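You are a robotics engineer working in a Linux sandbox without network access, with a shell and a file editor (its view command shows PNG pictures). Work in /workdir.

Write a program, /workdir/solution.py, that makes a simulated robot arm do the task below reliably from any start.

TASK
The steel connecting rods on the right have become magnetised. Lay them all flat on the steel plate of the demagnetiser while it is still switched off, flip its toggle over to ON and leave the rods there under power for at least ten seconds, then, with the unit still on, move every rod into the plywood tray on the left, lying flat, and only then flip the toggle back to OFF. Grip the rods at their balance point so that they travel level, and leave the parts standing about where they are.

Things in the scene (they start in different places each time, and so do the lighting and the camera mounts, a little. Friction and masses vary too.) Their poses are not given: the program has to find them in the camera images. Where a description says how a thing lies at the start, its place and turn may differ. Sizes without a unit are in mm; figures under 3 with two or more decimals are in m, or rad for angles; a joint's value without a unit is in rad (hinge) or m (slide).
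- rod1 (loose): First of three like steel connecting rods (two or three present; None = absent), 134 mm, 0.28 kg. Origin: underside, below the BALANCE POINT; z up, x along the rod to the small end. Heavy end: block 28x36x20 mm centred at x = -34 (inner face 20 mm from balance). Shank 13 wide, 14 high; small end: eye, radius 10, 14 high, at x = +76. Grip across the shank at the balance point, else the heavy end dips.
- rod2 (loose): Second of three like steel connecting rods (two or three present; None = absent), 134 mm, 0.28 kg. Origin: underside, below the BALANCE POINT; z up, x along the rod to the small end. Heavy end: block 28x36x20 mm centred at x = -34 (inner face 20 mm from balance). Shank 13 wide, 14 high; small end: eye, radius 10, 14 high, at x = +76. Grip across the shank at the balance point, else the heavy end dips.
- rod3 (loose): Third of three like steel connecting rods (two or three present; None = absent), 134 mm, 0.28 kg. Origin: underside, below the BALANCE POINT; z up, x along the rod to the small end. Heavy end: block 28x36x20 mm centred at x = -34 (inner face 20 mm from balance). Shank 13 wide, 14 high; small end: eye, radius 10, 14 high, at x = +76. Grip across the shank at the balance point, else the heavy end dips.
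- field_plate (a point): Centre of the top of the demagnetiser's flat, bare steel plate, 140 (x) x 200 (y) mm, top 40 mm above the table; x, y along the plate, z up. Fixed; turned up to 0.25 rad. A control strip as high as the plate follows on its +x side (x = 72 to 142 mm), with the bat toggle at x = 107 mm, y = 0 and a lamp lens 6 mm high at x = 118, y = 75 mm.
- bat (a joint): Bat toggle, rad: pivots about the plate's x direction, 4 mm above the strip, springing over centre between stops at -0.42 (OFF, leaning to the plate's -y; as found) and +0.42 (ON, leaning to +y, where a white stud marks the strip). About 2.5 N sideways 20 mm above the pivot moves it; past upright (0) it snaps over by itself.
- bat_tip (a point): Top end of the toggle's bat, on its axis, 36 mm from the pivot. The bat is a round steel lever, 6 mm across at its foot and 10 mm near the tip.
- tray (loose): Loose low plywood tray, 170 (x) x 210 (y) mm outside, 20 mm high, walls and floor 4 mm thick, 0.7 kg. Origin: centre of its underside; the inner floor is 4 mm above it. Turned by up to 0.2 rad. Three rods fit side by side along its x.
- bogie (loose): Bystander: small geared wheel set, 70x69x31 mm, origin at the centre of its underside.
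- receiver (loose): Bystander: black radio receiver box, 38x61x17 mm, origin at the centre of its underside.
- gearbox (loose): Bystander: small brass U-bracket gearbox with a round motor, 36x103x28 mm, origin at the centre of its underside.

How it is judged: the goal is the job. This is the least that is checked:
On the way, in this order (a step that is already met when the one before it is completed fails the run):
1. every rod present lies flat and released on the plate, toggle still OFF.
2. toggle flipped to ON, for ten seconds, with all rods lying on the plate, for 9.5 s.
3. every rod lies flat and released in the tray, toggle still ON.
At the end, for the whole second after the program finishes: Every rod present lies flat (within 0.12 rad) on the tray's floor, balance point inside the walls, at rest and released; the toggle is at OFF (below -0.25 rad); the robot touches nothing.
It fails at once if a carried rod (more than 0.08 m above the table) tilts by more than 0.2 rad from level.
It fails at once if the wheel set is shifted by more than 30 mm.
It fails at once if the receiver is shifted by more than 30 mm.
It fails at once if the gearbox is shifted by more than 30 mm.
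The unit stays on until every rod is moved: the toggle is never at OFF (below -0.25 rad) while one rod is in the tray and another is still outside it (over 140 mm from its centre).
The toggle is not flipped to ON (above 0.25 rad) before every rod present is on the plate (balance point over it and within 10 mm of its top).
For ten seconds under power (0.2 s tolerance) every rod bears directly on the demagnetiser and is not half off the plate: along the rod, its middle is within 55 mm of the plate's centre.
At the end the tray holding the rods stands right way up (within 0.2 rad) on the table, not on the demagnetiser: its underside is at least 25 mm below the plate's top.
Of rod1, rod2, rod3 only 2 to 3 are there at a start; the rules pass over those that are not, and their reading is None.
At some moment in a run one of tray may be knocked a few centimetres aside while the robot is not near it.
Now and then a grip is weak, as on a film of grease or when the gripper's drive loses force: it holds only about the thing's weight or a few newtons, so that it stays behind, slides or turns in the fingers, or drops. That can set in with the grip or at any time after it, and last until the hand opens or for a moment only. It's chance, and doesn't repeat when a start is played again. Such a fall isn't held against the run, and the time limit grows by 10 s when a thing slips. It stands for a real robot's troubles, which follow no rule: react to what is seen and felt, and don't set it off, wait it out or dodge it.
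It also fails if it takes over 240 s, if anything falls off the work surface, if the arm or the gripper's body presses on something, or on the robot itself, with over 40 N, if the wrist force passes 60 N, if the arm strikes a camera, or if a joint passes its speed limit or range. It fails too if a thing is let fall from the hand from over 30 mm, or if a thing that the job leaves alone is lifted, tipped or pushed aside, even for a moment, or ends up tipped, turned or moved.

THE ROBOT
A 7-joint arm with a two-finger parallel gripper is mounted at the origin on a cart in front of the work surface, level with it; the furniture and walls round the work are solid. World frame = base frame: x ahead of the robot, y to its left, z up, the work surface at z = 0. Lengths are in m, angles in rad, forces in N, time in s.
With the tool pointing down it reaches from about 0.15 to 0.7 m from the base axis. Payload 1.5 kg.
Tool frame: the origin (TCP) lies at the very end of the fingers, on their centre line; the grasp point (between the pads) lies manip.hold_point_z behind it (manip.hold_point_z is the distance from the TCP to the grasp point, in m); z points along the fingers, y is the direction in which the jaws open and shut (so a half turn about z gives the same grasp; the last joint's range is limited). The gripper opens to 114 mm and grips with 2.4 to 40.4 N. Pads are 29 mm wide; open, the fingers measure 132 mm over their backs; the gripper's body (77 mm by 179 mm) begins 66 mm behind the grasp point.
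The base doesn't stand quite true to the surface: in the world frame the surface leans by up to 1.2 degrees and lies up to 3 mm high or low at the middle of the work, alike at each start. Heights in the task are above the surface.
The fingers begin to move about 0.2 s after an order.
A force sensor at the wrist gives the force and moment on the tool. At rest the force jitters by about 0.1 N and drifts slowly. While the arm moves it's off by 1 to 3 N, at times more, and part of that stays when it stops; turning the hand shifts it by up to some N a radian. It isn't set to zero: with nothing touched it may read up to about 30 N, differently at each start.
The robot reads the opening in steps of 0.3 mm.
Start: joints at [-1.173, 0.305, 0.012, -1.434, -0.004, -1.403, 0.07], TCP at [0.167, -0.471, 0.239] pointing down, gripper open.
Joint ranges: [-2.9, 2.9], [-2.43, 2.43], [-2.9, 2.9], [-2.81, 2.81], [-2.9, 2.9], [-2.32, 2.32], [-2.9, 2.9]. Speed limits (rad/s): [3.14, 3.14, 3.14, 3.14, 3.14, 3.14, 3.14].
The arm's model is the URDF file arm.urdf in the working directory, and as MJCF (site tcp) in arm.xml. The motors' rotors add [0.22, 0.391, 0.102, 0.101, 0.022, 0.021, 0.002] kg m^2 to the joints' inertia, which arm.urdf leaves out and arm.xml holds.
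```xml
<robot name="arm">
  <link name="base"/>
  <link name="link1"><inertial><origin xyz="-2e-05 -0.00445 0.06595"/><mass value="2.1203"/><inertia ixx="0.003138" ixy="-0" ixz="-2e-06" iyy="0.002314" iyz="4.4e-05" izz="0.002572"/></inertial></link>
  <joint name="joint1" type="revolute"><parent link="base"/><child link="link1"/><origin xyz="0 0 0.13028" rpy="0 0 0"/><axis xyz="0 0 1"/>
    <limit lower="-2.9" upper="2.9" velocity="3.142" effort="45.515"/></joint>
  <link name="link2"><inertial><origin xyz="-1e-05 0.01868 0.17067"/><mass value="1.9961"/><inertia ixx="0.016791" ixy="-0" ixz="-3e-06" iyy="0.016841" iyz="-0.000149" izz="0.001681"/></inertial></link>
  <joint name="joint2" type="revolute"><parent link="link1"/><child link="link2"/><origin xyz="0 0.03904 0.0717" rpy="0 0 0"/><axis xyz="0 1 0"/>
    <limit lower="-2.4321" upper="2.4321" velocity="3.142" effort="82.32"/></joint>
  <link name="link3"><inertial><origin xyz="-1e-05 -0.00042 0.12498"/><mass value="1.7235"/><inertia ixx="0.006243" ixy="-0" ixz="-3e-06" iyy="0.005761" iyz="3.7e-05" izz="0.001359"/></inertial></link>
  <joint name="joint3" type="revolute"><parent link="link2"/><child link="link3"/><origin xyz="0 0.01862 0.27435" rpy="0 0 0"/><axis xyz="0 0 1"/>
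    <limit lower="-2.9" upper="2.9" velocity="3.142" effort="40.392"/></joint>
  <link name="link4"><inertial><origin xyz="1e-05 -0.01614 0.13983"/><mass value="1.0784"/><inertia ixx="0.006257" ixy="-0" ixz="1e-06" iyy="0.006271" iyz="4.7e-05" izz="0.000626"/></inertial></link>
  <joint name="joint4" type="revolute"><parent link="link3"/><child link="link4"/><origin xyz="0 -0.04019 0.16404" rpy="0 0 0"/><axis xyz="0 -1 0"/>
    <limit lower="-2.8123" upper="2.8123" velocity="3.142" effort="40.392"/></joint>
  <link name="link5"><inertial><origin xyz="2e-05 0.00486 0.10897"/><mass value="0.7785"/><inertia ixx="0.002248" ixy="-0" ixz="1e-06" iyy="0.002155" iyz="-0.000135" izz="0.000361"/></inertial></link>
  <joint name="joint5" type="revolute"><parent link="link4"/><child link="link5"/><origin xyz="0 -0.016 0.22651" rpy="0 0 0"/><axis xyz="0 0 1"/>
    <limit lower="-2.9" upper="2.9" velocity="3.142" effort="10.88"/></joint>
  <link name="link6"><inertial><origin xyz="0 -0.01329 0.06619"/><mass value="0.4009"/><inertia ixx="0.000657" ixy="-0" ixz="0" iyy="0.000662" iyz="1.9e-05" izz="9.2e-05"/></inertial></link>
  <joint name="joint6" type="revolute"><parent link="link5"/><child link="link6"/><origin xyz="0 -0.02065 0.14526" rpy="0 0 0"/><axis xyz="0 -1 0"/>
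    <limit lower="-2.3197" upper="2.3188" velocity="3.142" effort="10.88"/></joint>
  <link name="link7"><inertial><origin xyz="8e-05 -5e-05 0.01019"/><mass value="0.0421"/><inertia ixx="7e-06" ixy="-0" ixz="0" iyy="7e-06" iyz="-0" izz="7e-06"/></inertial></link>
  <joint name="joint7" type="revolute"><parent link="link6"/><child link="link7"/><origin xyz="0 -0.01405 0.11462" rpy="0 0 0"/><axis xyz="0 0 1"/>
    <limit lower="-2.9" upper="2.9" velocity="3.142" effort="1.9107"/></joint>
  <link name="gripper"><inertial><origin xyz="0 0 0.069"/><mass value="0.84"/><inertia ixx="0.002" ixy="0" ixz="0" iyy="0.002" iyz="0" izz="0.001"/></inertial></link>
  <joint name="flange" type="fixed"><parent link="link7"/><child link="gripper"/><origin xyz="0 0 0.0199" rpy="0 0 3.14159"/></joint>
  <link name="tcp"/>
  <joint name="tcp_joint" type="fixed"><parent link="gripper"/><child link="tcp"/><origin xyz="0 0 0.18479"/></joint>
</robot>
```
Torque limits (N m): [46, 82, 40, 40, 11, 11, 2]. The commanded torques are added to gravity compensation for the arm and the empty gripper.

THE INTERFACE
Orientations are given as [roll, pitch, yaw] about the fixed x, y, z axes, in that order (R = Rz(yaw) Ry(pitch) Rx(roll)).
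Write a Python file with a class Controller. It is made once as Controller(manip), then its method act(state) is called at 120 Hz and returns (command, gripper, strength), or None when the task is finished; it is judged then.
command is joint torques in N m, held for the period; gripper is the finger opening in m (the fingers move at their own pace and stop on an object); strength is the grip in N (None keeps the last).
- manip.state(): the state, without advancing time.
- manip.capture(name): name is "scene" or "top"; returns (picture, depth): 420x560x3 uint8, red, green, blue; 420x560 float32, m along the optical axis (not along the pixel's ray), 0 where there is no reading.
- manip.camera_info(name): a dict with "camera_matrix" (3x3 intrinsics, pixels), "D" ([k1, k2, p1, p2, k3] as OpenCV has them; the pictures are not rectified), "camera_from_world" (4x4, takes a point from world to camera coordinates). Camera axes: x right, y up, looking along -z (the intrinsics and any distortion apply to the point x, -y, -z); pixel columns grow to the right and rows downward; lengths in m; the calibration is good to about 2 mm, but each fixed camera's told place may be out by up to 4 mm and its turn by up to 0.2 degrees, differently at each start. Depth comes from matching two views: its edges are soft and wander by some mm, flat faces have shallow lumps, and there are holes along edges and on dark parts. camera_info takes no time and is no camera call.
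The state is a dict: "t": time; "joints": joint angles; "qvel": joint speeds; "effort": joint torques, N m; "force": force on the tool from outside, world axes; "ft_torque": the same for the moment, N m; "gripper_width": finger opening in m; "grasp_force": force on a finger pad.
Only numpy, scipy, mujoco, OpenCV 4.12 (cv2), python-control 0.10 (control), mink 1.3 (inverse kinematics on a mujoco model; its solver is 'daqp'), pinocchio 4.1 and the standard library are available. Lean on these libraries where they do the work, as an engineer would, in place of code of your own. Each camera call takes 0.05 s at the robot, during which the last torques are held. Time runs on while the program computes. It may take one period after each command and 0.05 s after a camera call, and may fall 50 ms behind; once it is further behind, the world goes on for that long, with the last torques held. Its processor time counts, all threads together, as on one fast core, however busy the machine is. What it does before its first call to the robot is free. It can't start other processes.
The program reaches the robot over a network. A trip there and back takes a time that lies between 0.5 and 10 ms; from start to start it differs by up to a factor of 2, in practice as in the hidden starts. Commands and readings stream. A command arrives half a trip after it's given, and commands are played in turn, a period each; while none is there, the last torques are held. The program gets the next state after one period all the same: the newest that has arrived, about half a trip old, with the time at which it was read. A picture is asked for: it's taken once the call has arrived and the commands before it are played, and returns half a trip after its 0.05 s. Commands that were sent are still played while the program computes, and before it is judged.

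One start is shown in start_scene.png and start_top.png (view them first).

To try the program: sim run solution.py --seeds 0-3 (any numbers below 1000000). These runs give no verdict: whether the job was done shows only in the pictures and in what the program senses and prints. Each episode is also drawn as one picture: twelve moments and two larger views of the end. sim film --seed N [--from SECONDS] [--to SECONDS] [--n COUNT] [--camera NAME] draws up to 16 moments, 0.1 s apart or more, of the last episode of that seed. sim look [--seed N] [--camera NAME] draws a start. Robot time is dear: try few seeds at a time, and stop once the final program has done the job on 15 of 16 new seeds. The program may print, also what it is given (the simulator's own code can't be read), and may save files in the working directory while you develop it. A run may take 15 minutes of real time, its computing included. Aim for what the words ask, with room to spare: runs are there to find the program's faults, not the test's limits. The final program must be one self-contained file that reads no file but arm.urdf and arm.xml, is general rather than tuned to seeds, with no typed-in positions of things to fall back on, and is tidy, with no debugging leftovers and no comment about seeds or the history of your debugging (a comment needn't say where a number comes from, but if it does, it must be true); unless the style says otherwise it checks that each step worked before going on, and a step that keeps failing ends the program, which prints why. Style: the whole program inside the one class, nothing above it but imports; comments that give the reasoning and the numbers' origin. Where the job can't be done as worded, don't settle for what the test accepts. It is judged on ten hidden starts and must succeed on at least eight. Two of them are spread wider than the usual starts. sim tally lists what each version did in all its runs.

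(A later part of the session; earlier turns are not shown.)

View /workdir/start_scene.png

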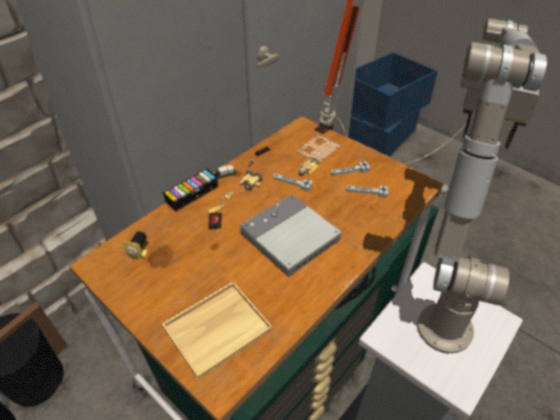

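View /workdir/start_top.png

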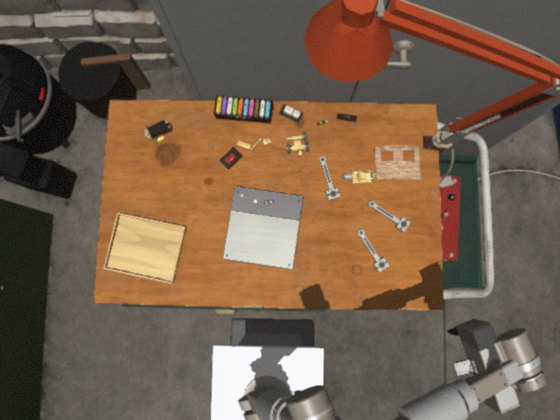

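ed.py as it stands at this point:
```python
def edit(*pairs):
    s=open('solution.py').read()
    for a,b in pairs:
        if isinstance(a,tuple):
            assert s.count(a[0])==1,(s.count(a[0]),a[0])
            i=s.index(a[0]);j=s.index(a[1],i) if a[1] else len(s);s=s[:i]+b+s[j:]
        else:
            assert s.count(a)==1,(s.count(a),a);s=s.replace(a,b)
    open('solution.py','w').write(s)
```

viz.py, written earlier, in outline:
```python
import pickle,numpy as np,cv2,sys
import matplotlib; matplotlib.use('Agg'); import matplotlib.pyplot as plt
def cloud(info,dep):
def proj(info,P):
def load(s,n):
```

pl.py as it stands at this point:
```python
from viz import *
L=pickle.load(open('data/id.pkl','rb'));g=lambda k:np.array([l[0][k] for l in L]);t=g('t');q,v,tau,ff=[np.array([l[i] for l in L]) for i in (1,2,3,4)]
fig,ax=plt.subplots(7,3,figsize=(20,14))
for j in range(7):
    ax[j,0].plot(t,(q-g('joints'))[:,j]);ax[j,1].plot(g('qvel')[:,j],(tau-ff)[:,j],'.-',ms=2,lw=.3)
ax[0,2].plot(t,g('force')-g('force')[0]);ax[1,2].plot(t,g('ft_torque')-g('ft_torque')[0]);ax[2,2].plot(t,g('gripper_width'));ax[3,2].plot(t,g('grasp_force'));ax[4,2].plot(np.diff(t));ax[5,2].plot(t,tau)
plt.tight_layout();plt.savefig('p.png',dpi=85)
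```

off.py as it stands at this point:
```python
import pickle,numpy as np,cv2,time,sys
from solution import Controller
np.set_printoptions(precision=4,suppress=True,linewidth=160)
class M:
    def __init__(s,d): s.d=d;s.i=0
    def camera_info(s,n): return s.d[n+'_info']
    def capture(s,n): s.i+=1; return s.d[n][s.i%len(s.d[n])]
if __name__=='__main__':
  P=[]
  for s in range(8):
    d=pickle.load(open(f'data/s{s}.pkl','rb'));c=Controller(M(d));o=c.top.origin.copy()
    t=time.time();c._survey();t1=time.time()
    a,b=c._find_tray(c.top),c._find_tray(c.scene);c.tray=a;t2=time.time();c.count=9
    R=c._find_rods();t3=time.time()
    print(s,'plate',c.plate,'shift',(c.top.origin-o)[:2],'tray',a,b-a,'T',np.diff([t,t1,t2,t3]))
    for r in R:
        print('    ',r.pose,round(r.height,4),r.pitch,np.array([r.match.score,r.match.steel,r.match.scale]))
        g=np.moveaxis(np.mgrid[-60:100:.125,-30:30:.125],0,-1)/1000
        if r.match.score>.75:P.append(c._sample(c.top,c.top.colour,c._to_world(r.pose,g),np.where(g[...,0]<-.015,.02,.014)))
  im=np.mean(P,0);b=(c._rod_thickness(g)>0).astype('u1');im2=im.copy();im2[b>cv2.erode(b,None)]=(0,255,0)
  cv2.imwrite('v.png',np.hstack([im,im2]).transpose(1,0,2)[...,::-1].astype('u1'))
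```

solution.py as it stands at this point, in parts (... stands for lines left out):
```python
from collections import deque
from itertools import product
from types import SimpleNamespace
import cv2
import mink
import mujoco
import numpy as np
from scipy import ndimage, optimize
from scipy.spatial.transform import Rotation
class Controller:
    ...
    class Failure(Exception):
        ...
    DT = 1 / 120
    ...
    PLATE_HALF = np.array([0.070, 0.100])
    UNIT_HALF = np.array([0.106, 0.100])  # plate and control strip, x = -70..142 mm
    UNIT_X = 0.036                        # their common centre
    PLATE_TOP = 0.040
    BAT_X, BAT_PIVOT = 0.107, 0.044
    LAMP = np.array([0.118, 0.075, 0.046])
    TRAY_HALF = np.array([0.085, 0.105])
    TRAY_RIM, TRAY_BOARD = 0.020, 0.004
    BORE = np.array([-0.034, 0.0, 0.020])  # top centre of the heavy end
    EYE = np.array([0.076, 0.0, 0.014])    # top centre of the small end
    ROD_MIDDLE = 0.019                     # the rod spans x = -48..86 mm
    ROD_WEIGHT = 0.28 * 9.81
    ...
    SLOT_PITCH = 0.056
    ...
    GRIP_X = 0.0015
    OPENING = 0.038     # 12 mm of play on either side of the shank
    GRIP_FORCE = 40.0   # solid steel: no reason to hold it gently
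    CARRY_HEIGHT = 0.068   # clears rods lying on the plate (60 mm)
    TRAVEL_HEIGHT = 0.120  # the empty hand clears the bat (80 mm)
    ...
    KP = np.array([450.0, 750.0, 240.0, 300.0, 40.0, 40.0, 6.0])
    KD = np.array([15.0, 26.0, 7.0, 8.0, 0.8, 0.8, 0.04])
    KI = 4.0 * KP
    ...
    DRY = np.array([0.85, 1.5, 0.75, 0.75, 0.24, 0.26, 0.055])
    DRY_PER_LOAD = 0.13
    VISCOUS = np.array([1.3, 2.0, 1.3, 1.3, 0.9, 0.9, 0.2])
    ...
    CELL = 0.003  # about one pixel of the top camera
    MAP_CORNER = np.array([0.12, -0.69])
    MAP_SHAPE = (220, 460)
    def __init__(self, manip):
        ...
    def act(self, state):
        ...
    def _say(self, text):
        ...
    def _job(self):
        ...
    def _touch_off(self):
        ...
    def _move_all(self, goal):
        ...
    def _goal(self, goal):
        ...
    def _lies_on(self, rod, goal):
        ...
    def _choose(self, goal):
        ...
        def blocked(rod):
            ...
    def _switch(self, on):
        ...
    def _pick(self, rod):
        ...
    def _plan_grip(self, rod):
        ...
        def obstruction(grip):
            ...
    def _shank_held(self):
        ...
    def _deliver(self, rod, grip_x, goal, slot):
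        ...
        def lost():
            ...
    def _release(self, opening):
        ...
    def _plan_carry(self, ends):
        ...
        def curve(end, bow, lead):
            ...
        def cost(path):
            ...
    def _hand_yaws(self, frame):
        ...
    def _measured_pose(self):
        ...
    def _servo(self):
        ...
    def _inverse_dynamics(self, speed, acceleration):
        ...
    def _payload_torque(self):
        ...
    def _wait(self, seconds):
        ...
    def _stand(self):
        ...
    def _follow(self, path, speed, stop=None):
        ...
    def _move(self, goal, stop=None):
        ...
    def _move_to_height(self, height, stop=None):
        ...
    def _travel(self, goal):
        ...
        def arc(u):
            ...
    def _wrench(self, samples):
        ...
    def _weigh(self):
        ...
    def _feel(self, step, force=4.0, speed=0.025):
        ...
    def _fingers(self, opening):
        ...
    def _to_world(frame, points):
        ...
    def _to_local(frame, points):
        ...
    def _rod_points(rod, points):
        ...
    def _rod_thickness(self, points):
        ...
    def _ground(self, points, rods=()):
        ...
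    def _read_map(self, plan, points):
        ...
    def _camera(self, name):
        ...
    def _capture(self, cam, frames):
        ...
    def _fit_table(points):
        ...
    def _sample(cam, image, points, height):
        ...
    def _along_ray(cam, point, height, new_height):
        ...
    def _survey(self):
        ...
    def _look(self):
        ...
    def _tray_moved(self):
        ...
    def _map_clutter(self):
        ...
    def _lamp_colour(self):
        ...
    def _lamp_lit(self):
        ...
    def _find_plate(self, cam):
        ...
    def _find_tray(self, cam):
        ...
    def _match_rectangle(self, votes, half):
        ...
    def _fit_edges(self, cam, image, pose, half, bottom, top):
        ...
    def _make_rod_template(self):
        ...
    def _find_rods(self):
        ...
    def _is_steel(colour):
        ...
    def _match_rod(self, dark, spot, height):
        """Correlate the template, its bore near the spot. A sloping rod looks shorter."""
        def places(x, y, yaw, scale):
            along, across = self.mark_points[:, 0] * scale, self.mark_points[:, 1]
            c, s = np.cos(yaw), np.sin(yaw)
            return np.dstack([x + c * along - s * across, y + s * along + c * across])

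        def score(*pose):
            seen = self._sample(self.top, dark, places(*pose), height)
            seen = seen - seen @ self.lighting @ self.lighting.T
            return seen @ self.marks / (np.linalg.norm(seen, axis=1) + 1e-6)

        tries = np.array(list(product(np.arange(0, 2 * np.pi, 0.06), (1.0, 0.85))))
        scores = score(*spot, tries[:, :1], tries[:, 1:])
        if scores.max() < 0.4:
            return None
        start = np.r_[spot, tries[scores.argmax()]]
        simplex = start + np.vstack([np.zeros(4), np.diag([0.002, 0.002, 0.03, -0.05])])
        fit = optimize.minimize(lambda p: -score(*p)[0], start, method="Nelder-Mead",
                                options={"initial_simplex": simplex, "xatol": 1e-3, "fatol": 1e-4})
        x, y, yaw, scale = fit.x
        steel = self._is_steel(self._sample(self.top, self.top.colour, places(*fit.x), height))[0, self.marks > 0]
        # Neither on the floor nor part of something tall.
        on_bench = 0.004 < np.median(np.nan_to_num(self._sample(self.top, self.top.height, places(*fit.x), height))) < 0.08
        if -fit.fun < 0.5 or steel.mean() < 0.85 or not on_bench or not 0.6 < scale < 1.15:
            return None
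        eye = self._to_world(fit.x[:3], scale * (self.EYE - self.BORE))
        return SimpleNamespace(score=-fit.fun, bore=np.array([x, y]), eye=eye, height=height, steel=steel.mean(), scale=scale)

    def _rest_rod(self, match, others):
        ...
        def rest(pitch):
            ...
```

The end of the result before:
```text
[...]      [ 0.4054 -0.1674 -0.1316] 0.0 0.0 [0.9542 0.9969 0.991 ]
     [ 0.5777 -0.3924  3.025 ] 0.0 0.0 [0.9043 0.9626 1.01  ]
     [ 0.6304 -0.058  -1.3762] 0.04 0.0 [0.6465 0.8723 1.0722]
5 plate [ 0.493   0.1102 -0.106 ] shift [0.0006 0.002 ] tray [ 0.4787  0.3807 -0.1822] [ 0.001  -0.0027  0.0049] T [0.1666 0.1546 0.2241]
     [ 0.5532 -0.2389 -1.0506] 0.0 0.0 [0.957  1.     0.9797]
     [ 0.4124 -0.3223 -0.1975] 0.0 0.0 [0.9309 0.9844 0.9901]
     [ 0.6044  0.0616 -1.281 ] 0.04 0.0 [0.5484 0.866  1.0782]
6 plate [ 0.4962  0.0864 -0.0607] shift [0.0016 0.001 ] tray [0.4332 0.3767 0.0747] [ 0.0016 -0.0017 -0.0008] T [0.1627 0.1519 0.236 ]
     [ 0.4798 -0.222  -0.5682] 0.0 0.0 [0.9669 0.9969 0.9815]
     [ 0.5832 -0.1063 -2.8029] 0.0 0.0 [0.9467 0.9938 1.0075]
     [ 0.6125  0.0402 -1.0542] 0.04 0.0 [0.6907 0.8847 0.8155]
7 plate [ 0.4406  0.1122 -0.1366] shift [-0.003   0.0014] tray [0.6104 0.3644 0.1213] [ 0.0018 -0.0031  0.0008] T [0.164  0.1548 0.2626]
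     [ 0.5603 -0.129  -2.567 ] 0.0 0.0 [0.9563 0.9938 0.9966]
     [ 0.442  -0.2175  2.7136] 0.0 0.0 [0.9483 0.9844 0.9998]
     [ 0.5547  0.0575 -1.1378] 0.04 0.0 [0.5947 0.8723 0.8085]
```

```bash
cd /workdir; python - <<'E'
from ed import edit
edit(("-fit.fun < 0.5 or steel.mean() < 0.85","-fit.fun < 0.72 or steel.mean() < 0.8"))
E
cat > tail.py <<'E'

import pickle
Base=Controller
class Controller(Base):
    def __init__(s,m):
        s.L=[];s.C=[];s.msgs=[]
        outer=s
        class W:
            camera_info=staticmethod(m.camera_info)
            def capture(_,n):
                r=m.capture(n);outer.C.append((outer.state['t'],n,r));return r
        s.info={n+'_info':m.camera_info(n) for n in('top','scene')}
        super().__init__(W())
    def _map_clutter(s):
        super()._map_clutter()
        s._say(' '.join(f"[{r.pose[0]:.3f} {r.pose[1]:.3f} {r.pose[2]:.2f} h{r.height:.3f} p{r.pitch:.2f} s{r.match.score:.2f}]" for r in s.rods)+f" tray {s.tray.round(3)} lamp {s._lamp_colour().round()}")
    def act(s,st):
        try: r=super().act(st)
        except Exception:
            import traceback;print(traceback.format_exc());r=None
        if r is not None:
            s.L.append(np.r_[st['t'],s.pose,s._measured_pose(),st['force'],st['ft_torque'],st['gripper_width'],st['grasp_force'],s.holding,s.reference.q,st['joints']])
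        else:
            k=int(abs(s.info['top_info']['camera_from_world'][0][3])*1e9)%1000000
            print('LOG',k,'table',s.table);pickle.dump(dict(s.info,L=np.array(s.L),C=[(t,n,(a,b.astype('f4'))) for t,n,(a,b) in s.C]),open(f'/workdir/data/l{k}.pkl','wb'))
        return r
E
cat > go.sh <<'E'
cat solution.py tail.py > dev.py; sim run dev.py --seeds $1 | tee out.txt
awk '/^seed [0-9]+:/{s=$2;sub(":","",s)} /LOG/{system("mv data/l"$2".pkl data/r"s".pkl")}' out.txt
E
cat > pl.py <<'E'
from viz import *
L=pickle.load(open(f'data/r{sys.argv[1]}.pkl','rb'))['L']
if len(sys.argv)>2: L=L[(L[:,0]>float(sys.argv[2]))&(L[:,0]<float(sys.argv[3]))]
t=L[:,0];fig,ax=plt.subplots(7,1,figsize=(20,14),sharex=True)
ax[0].plot(t,L[:,[3,8]]);ax[0].set_ylim(-.01,.13);ax[1].plot(t,1000*(L[:,6:9]-L[:,1:4]));ax[1].set_ylim(-6,6)
ax[2].plot(t,L[:,11:14]-L[0,11:14]);ax[3].plot(t,L[:,14:17]-L[0,14:17]);ax[4].plot(t,L[:,17]);ax[4].set_ylim(0,.04);ax[5].plot(t,L[:,18]);ax[6].plot(t,L[:,20:27]-L[:,27:34])
for a in ax:a.grid()
plt.tight_layout();plt.savefig('p.png',dpi=85)
E
df -h . | tail -1; time bash go.sh 0; python pl.py 0 0 40
```

View /workdir/p.png

```text
/dev/vda        252G  2.1G   80G   3% /
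seed 0: stopped at 74.95 s: the program stopped with an error, or used up its computing time (74.95 s, 3.08 s of it while the program computed)
  peaks (forces smoothed over 0.04 s; joint_speed as a share of its limit): {'wrist_N': 6.16, 'joint_speed': 0.58}
  printed:
    Traceback (most recent call last):
      File "/workdir/dev.py", line 790, in act
        print('LOG',k,'table',s.table);pickle.dump(dict(s.info,L=np.array(s.L),C=[(t,n,(a,b.astype('f4'))) for t,n,(a,b) in s.C]),open(f'/workdir/data/l{k}.pkl','wb'))
                                       ~~~~~~~~~~~^^^^^^^^^^^^^^^^^^^^^^^^^^^^^^^^^^^^^^^^^^^^^^^^^^^^^^^^^^^^^^^^^^^^^^^^^^^^^^^^^^^^^^^^^^^^^^^^^^^^^^^^^^^^^^^^^^^^^
    OSError: [Errno 27] File too large
       1.1 s  [0.547 -0.127 0.27 h0.000 p0.00 s0.97] [0.452 -0.184 -1.41 h0.000 p0.00 s0.96] [0.473 -0.443 2.10 h0.000 p0.00 s0.95] tray [0.473 0.35  0.018] lamp [196. 196. 196.]
       1.1 s  3 rods found
      11.2 s  load [-1.180e-01 -6.200e-02 -3.525e+00  1.000e-03  6.000e-03 -3.000e-03] off 2.1 w 0.0126
      19.1 s  [0.452 -0.184 -1.41 h0.000 p0.00 s0.96] [0.473 -0.443 2.10 h0.000 p0.00 s0.95] [0.473 0.128 -0.25 h0.040 p0.00 s0.96] tray [0.473 0.35  0.02 ] lamp [196. 196. 196.]
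      25.2 s  load [-1.300e-02 -1.420e-01 -2.914e+00 -2.000e-03 -1.000e-03 -1.000e-03] off -0.8 w 0.0126
      33.7 s  [0.473 -0.443 2.10 h0.000 p0.00 s0.95] [0.473 0.128 -0.25 h0.040 p0.00 s0.96] [0.457 0.074 -0.24 h0.040 p0.00 s0.96] tray [0.473 0.35  0.02 ] lamp [196. 197. 197.]
      39.6 s  load [-6.600e-02  1.410e-01 -3.485e+00  3.000e-03 -6.000e-03 -0.000e+00] off 0.2 w 0.0126
      47.6 s  [0.457 0.074 -0.24 h0.040 p0.00 s0.96] [0.473 0.128 -0.25 h0.040 p0.00 s0.96] [0.481 0.010 2.89 h0.040 p0.00 s0.97] tray [0.489 0.299 0.013] lamp [197. 197. 197.]
      47.6 s  all rods lie on the plate
      56.4 s  [0.481 0.010 2.89 h0.040 p0.00 s0.97] [0.457 0.074 -0.24 h0.040 p0.00 s0.96] [0.473 0.128 -0.25 h0.040 p0.00 s0.96] tray [0.489 0.299 0.013] lamp [197. 197. 197.]
      65.5 s  [0.473 0.128 -0.24 h0.040 p0.00 s0.96] [0.481 0.010 2.89 h0.040 p0.00 s0.97] [0.457 0.074 -0.24 h0.040 p0.00 s0.96] tray [0.489 0.299 0.013] lamp [196. 197. 197.]
      74.6 s  [0.481 0.010 2.89 h0.040 p0.00 s0.97] [0.457 0.074 -0.25 h0.040 p0.00 s0.96] [0.473 0.128 -0.25 h0.040 p0.00 s0.96] tray [0.49  0.299 0.013] lamp [197. 198. 198.]
      74.6 s  giving up: the toggle does not go over
    LOG 478260 table [ 0.0055779   0.00670423 -0.00450571]
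seed 0 drawn, picture: /workdir/pics/film_10_0.png
1 run
mv: cannot stat 'data/lfor.pkl': No such file or directory

real	1m35.631s
user	0m0.029s
sys	0m0.013s
Traceback (most recent call last):
  File "/workdir/pl.py", line 2, in <module>
    L=pickle.load(open(f'data/r{sys.argv[1]}.pkl','rb'))['L']
      ~~~~~~~~~~~^^^^^^^^^^^^^^^^^^^^^^^^^^^^^^^^^^^^^^^
_pickle.UnpicklingError: pickle data was truncated
```

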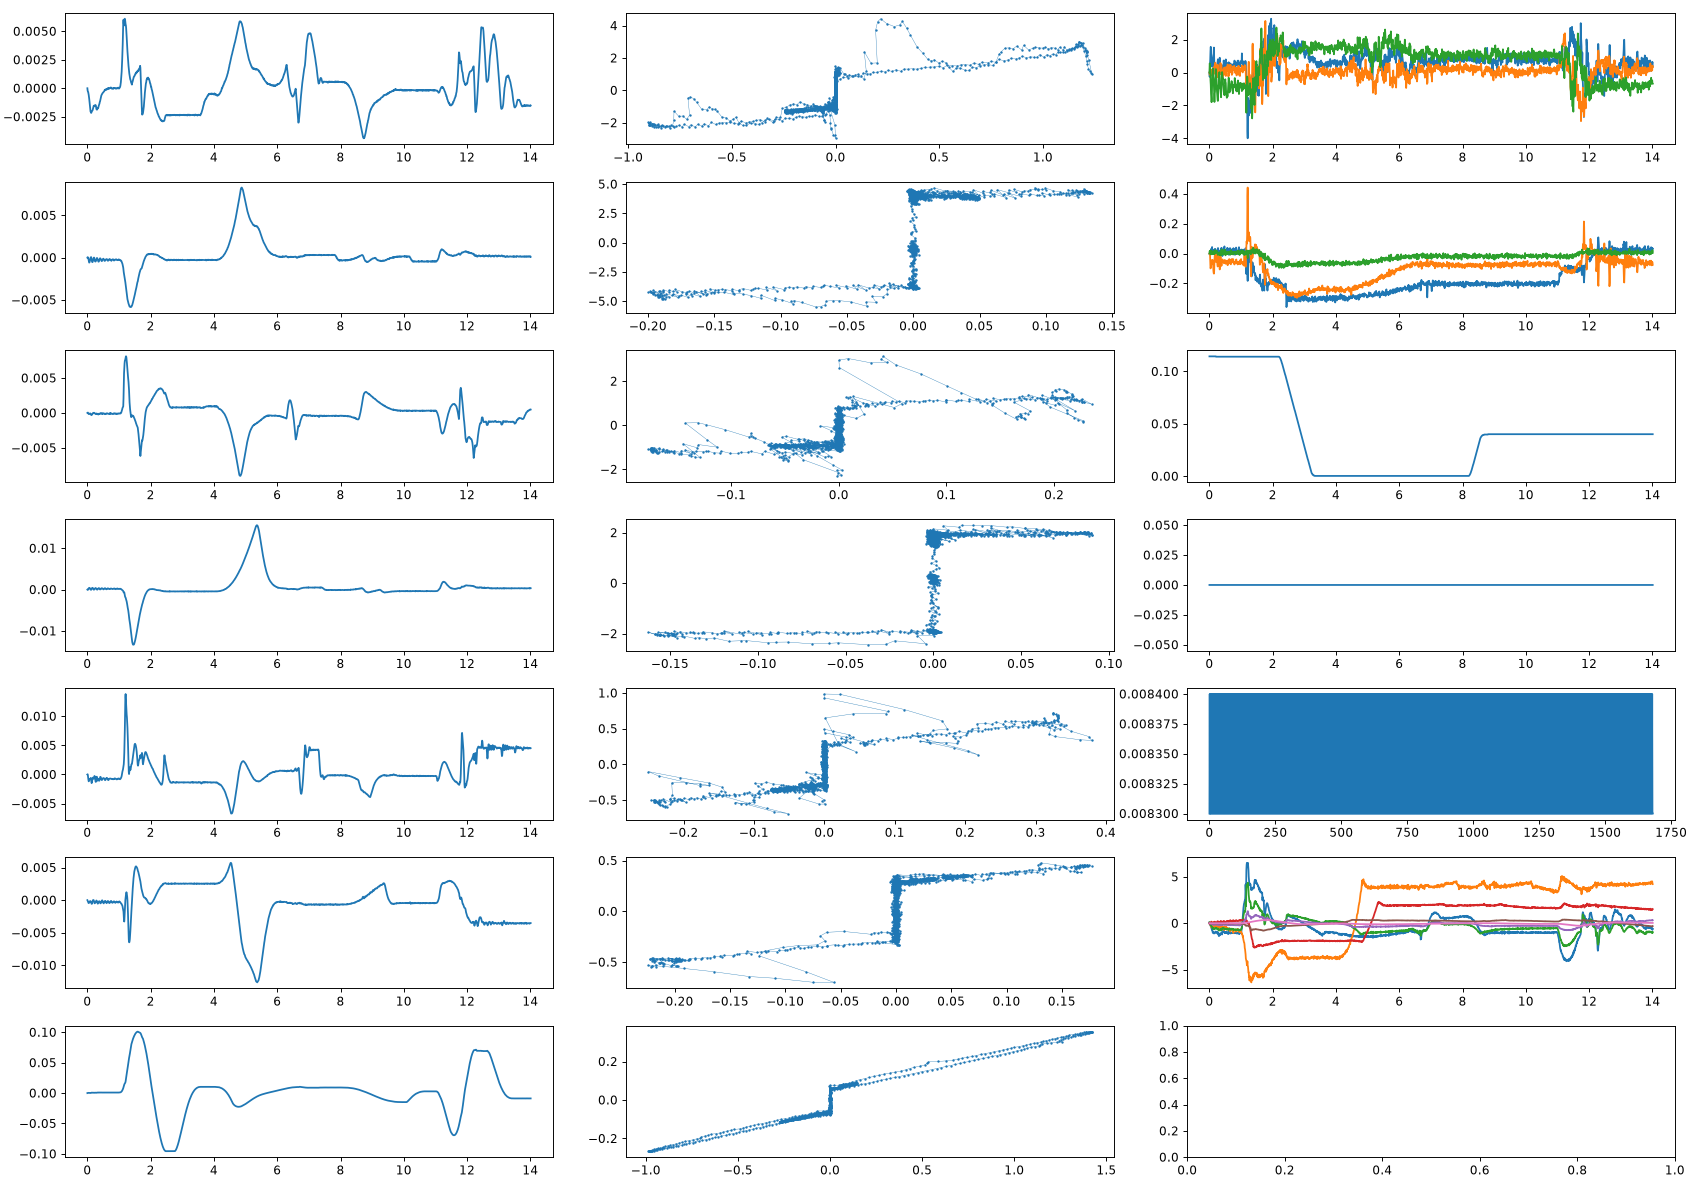

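```bash
cd /workdir; ls -l data/r0.pkl; sim film --seed 0 --from 50 --to 55 --n 6; sim film --seed 0 --camera x
```

View /workdir/pics/film_10_0.png

```text
-rw-r--r-- 1 agent agent 67108864 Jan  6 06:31 data/r0.pkl
picture: /workdir/pics/part_0_0.png
refused: cameras: scene, top
```

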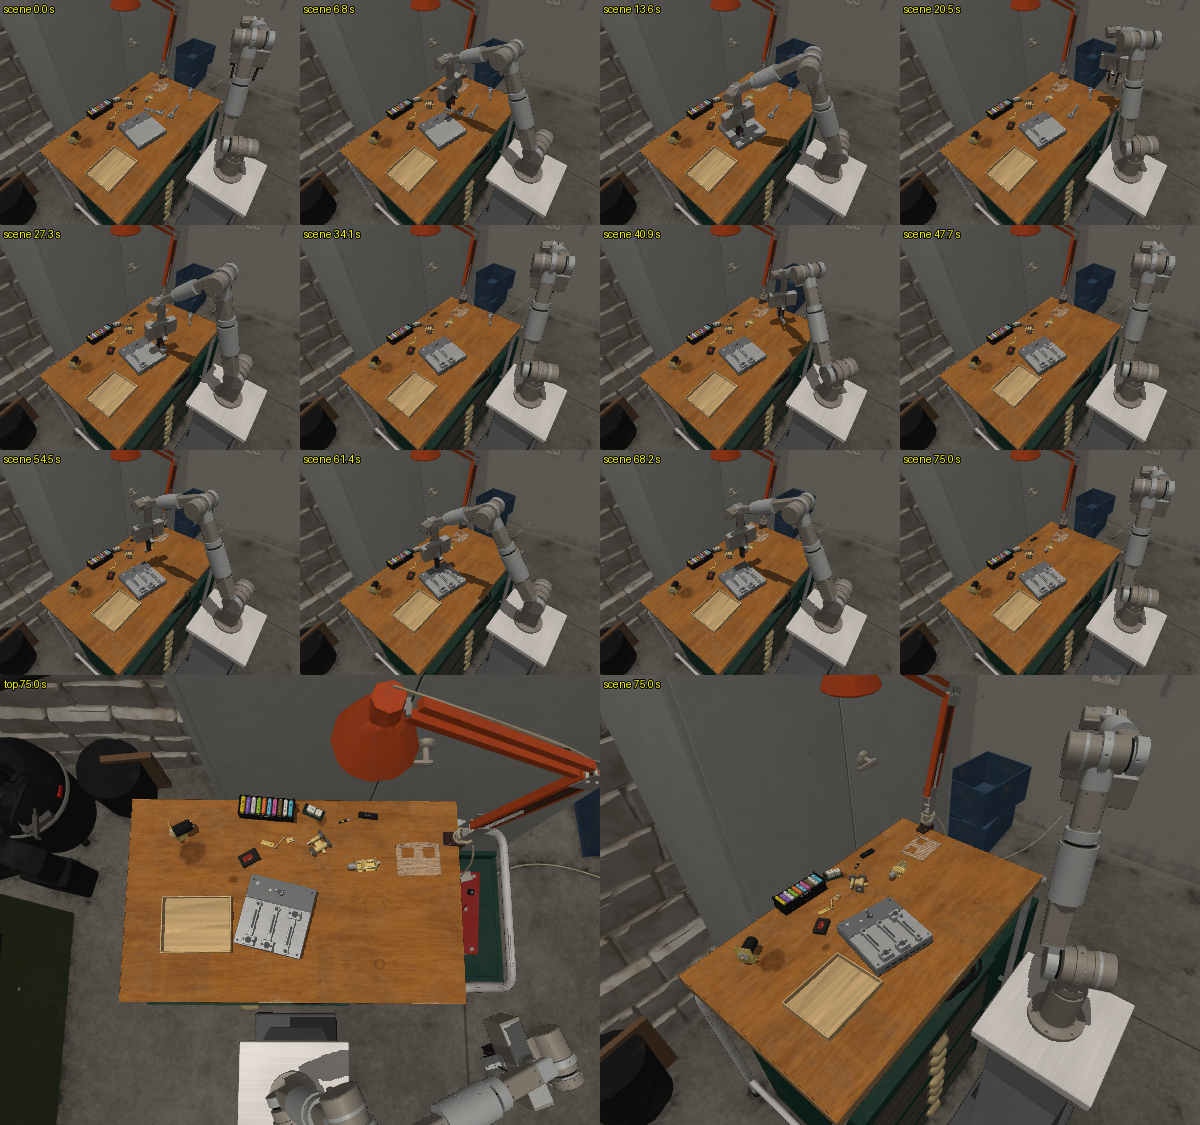

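```bash
cd /workdir; cat > sal.py <<'E'
import pickle,numpy as np,cv2
from off import *
u=pickle._Unpickler(open('data/r0.pkl','rb'))
try:u.load()
except Exception as e:print(repr(e))
A=[v for v in u.memo.values() if isinstance(v,np.ndarray)]
L=[a for a in A if a.ndim==2 and a.shape[1]==34][0];I=[a for a in A if a.shape==(420,560,3)];print(len(I))
pickle.dump({'L':L,'I':I},open('data/r900.pkl','wb'))
c=Controller(M(pickle.load(open('data/s0.pkl','rb'))));c._survey()
g=np.moveaxis(np.mgrid[160:60:-.25,100:-60:-.25],0,-1)/1000
rows=[]
for k in (3,4,5):
    rows.append(np.hstack([c._sample(cam,np.mean(I[8+6*k+o:11+6*k+o],0),c._to_world(c.plate,g),.044) for cam,o in((c.top,0),(c.scene,3))]))
cv2.imwrite('v.png',np.vstack(rows)[...,::-1].astype('u1'))
E
python sal.py; python pl.py 900 33 56
```

View /workdir/v.png

View /workdir/p.png

```text
EOFError()
39
numpy/_core/fromnumeric.py:3860: RuntimeWarning: Mean of empty slice.
  return _methods._mean(a, axis=axis, dtype=dtype,
numpy/_core/_methods.py:144: RuntimeWarning: invalid value encountered in scalar divide
  ret = ret.dtype.type(ret / rcount)
Traceback (most recent call last):
  File "/workdir/sal.py", line 13, in <module>
    rows.append(np.hstack([c._sample(cam,np.mean(I[8+6*k+o:11+6*k+o],0),c._to_world(c.plate,g),.044) for cam,o in((c.top,0),(c.scene,3))]))
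                ~~~~~~~~~^^^^^^^^^^^^^^^^^^^^^^^^^^^^^^^^^^^^^^^^^^^^^^^^^^^^^^^^^^^^^^^^^^^^^^^^^^^^^^^^^^^^^^^^^^^^^^^^^^^^^^^^^^^^^^^^^
ValueError: all the input arrays must have same number of dimensions, but the array at index 0 has 3 dimension(s) and the array at index 1 has 2 dimension(s)
```

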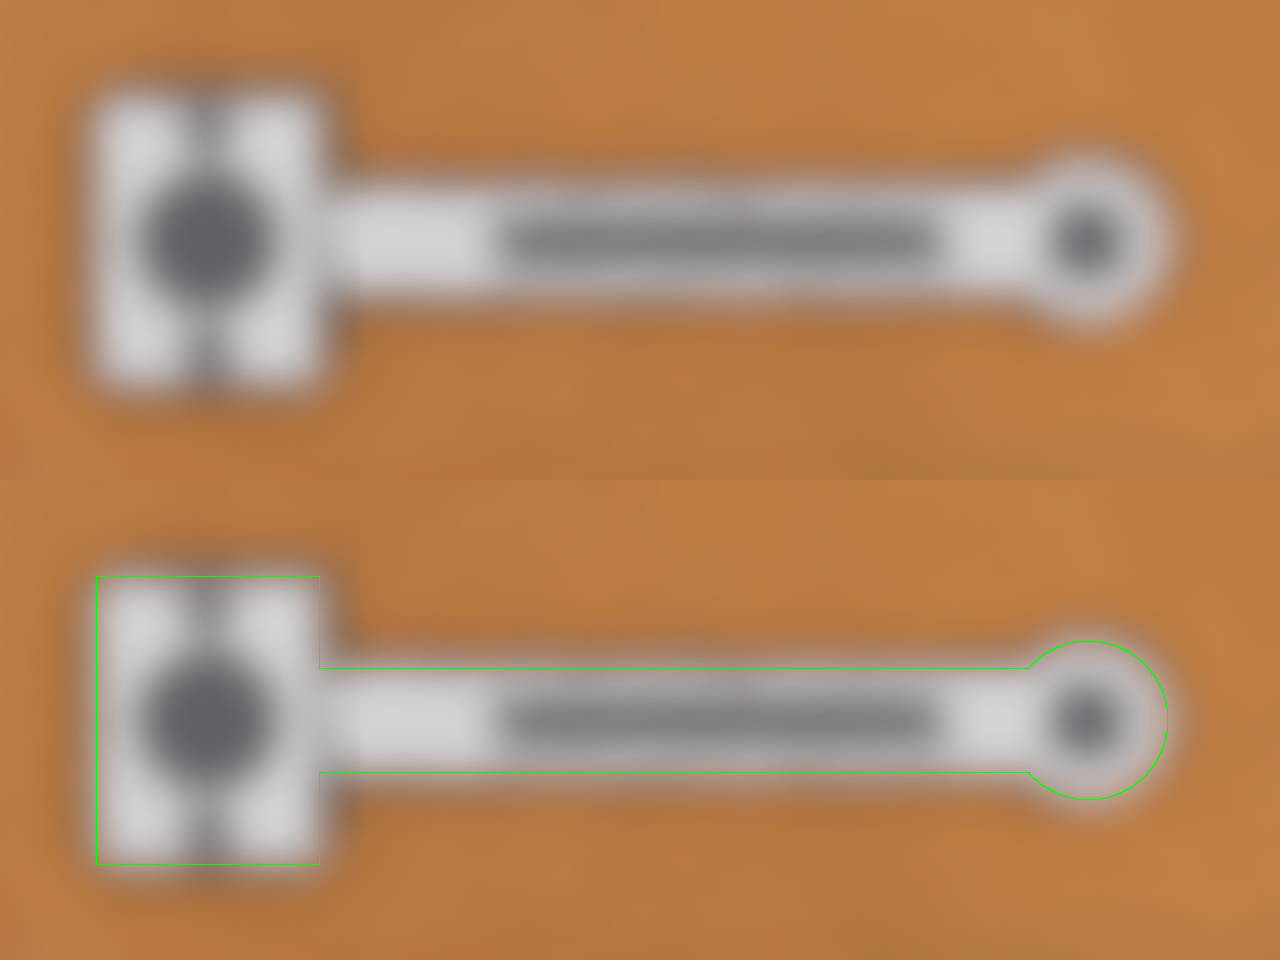

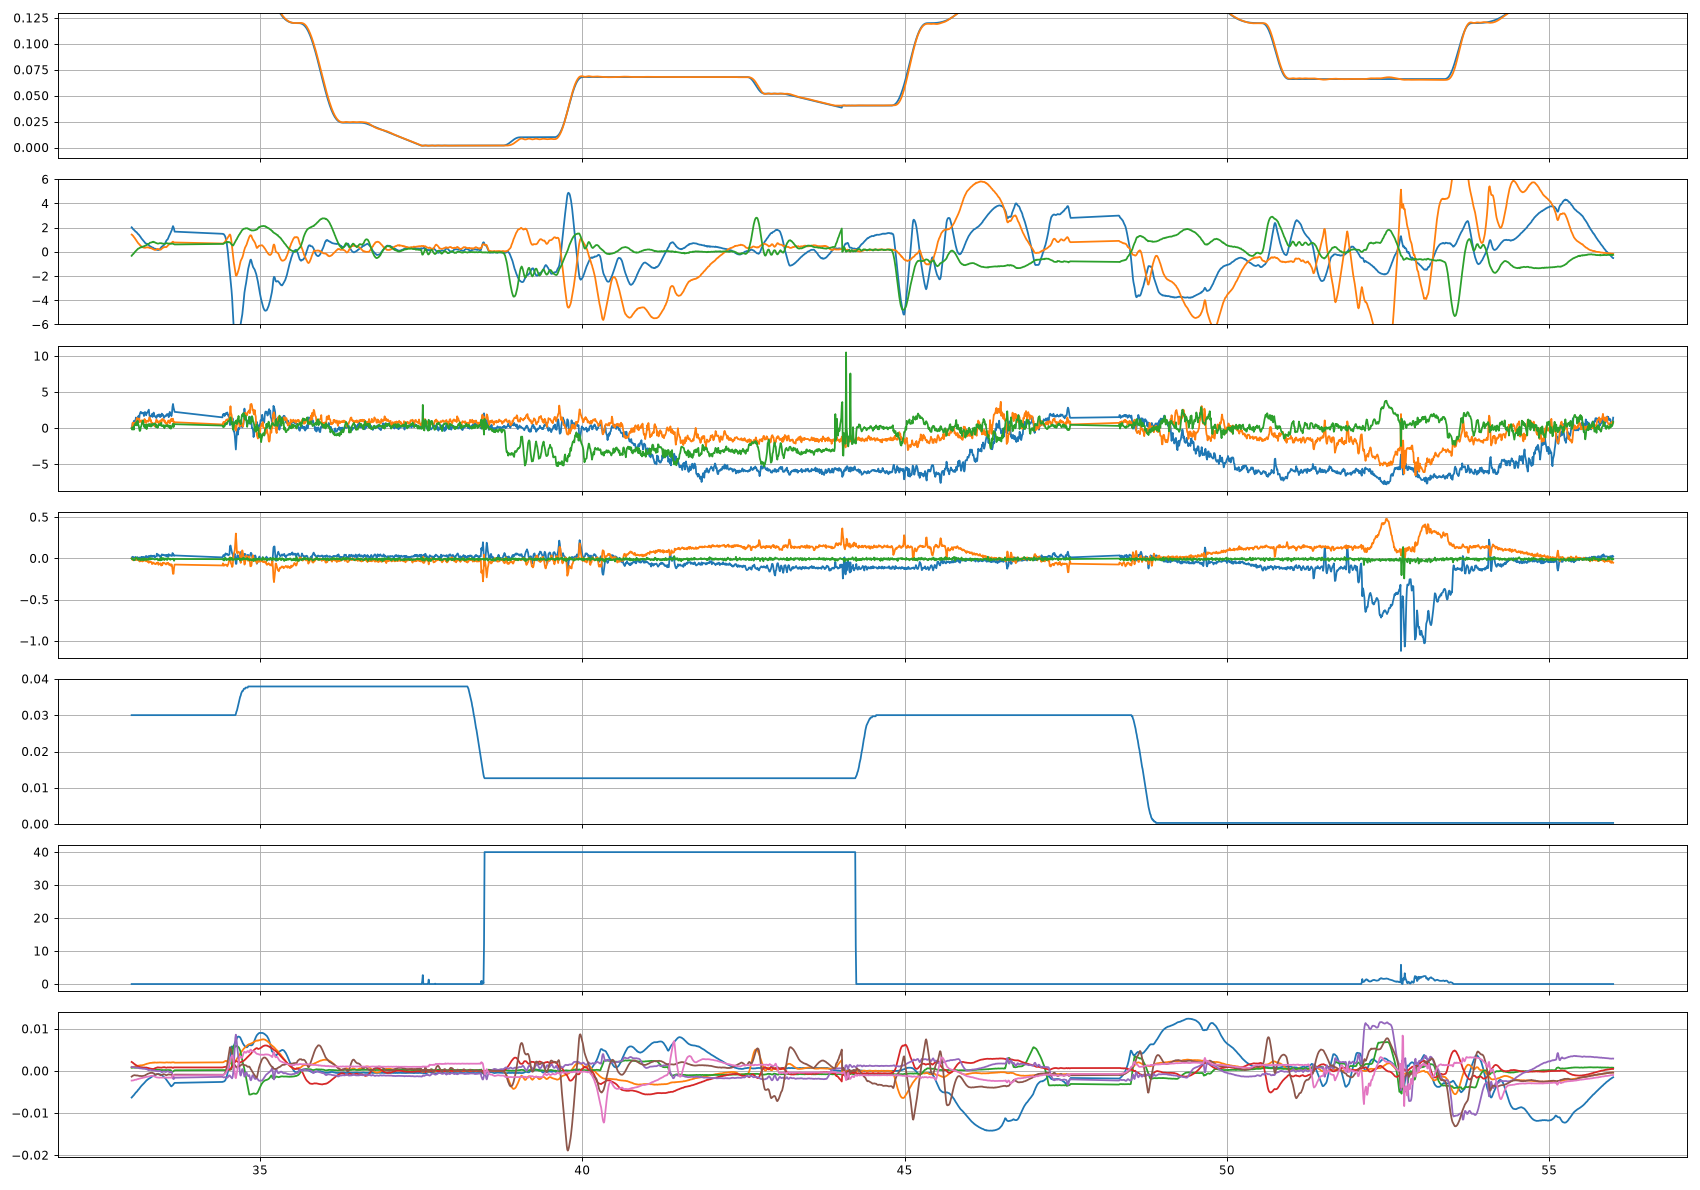

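```bash
cd /workdir; cat > sal.py <<'E'
import pickle,numpy as np,cv2
from off import *
import matplotlib; matplotlib.use('Agg'); import matplotlib.pyplot as plt
u=pickle._Unpickler(open('data/r0.pkl','rb'))
try:u.load()
except Exception as e:print(repr(e))
A=[v for v in u.memo.values() if isinstance(v,np.ndarray)]
I=[a for a in A if a.shape==(420,560,3)];D=[a for a in A if a.shape==(420,560)];F=list(zip(I,D))
g=np.moveaxis(np.mgrid[160:70:-.5,55:-55:-.5],0,-1)/1000
fig,ax=plt.subplots(6,6,figsize=(20,14));ax=ax.reshape(9,4)
for i in range(9):
    d=pickle.load(open(f'data/s{max(i-1,0)}.pkl','rb'));c=Controller(M(d));c._survey()
    if i<2:
        k=8+6*(3+i);d['top']=F[k:k+3];d['scene']=F[k+3:k+6];c._capture(c.top,3);c._capture(c.scene,3)
        pickle.dump(d,open(f'data/t{i}.pkl','wb'))
    for j,cam in enumerate((c.top,c.scene)):
        w=c._to_world(c.plate,g);ax[i,2*j].imshow(c._sample(cam,cam.colour,w,.044)/255);ax[i,2*j+1].imshow(c._sample(cam,cam.height,w,.044),vmin=.03,vmax=.07,cmap='turbo');ax[i,2*j].set_title(str(i))
        for sg in(-1,1):
            p=c._to_local(c.plate,c._along_ray(cam,c._to_world(c.plate,[.107,sg*.0147]),.077,.044))
            for a in ax[i,2*j:2*j+2]:a.plot((.055-p[1])*2000,(.16-p[0])*2000,'m+');a.axis('off')
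plt.tight_layout();plt.savefig('v.png',dpi=85)
E
python sal.py
```

View /workdir/v.png

```text
EOFError()
```

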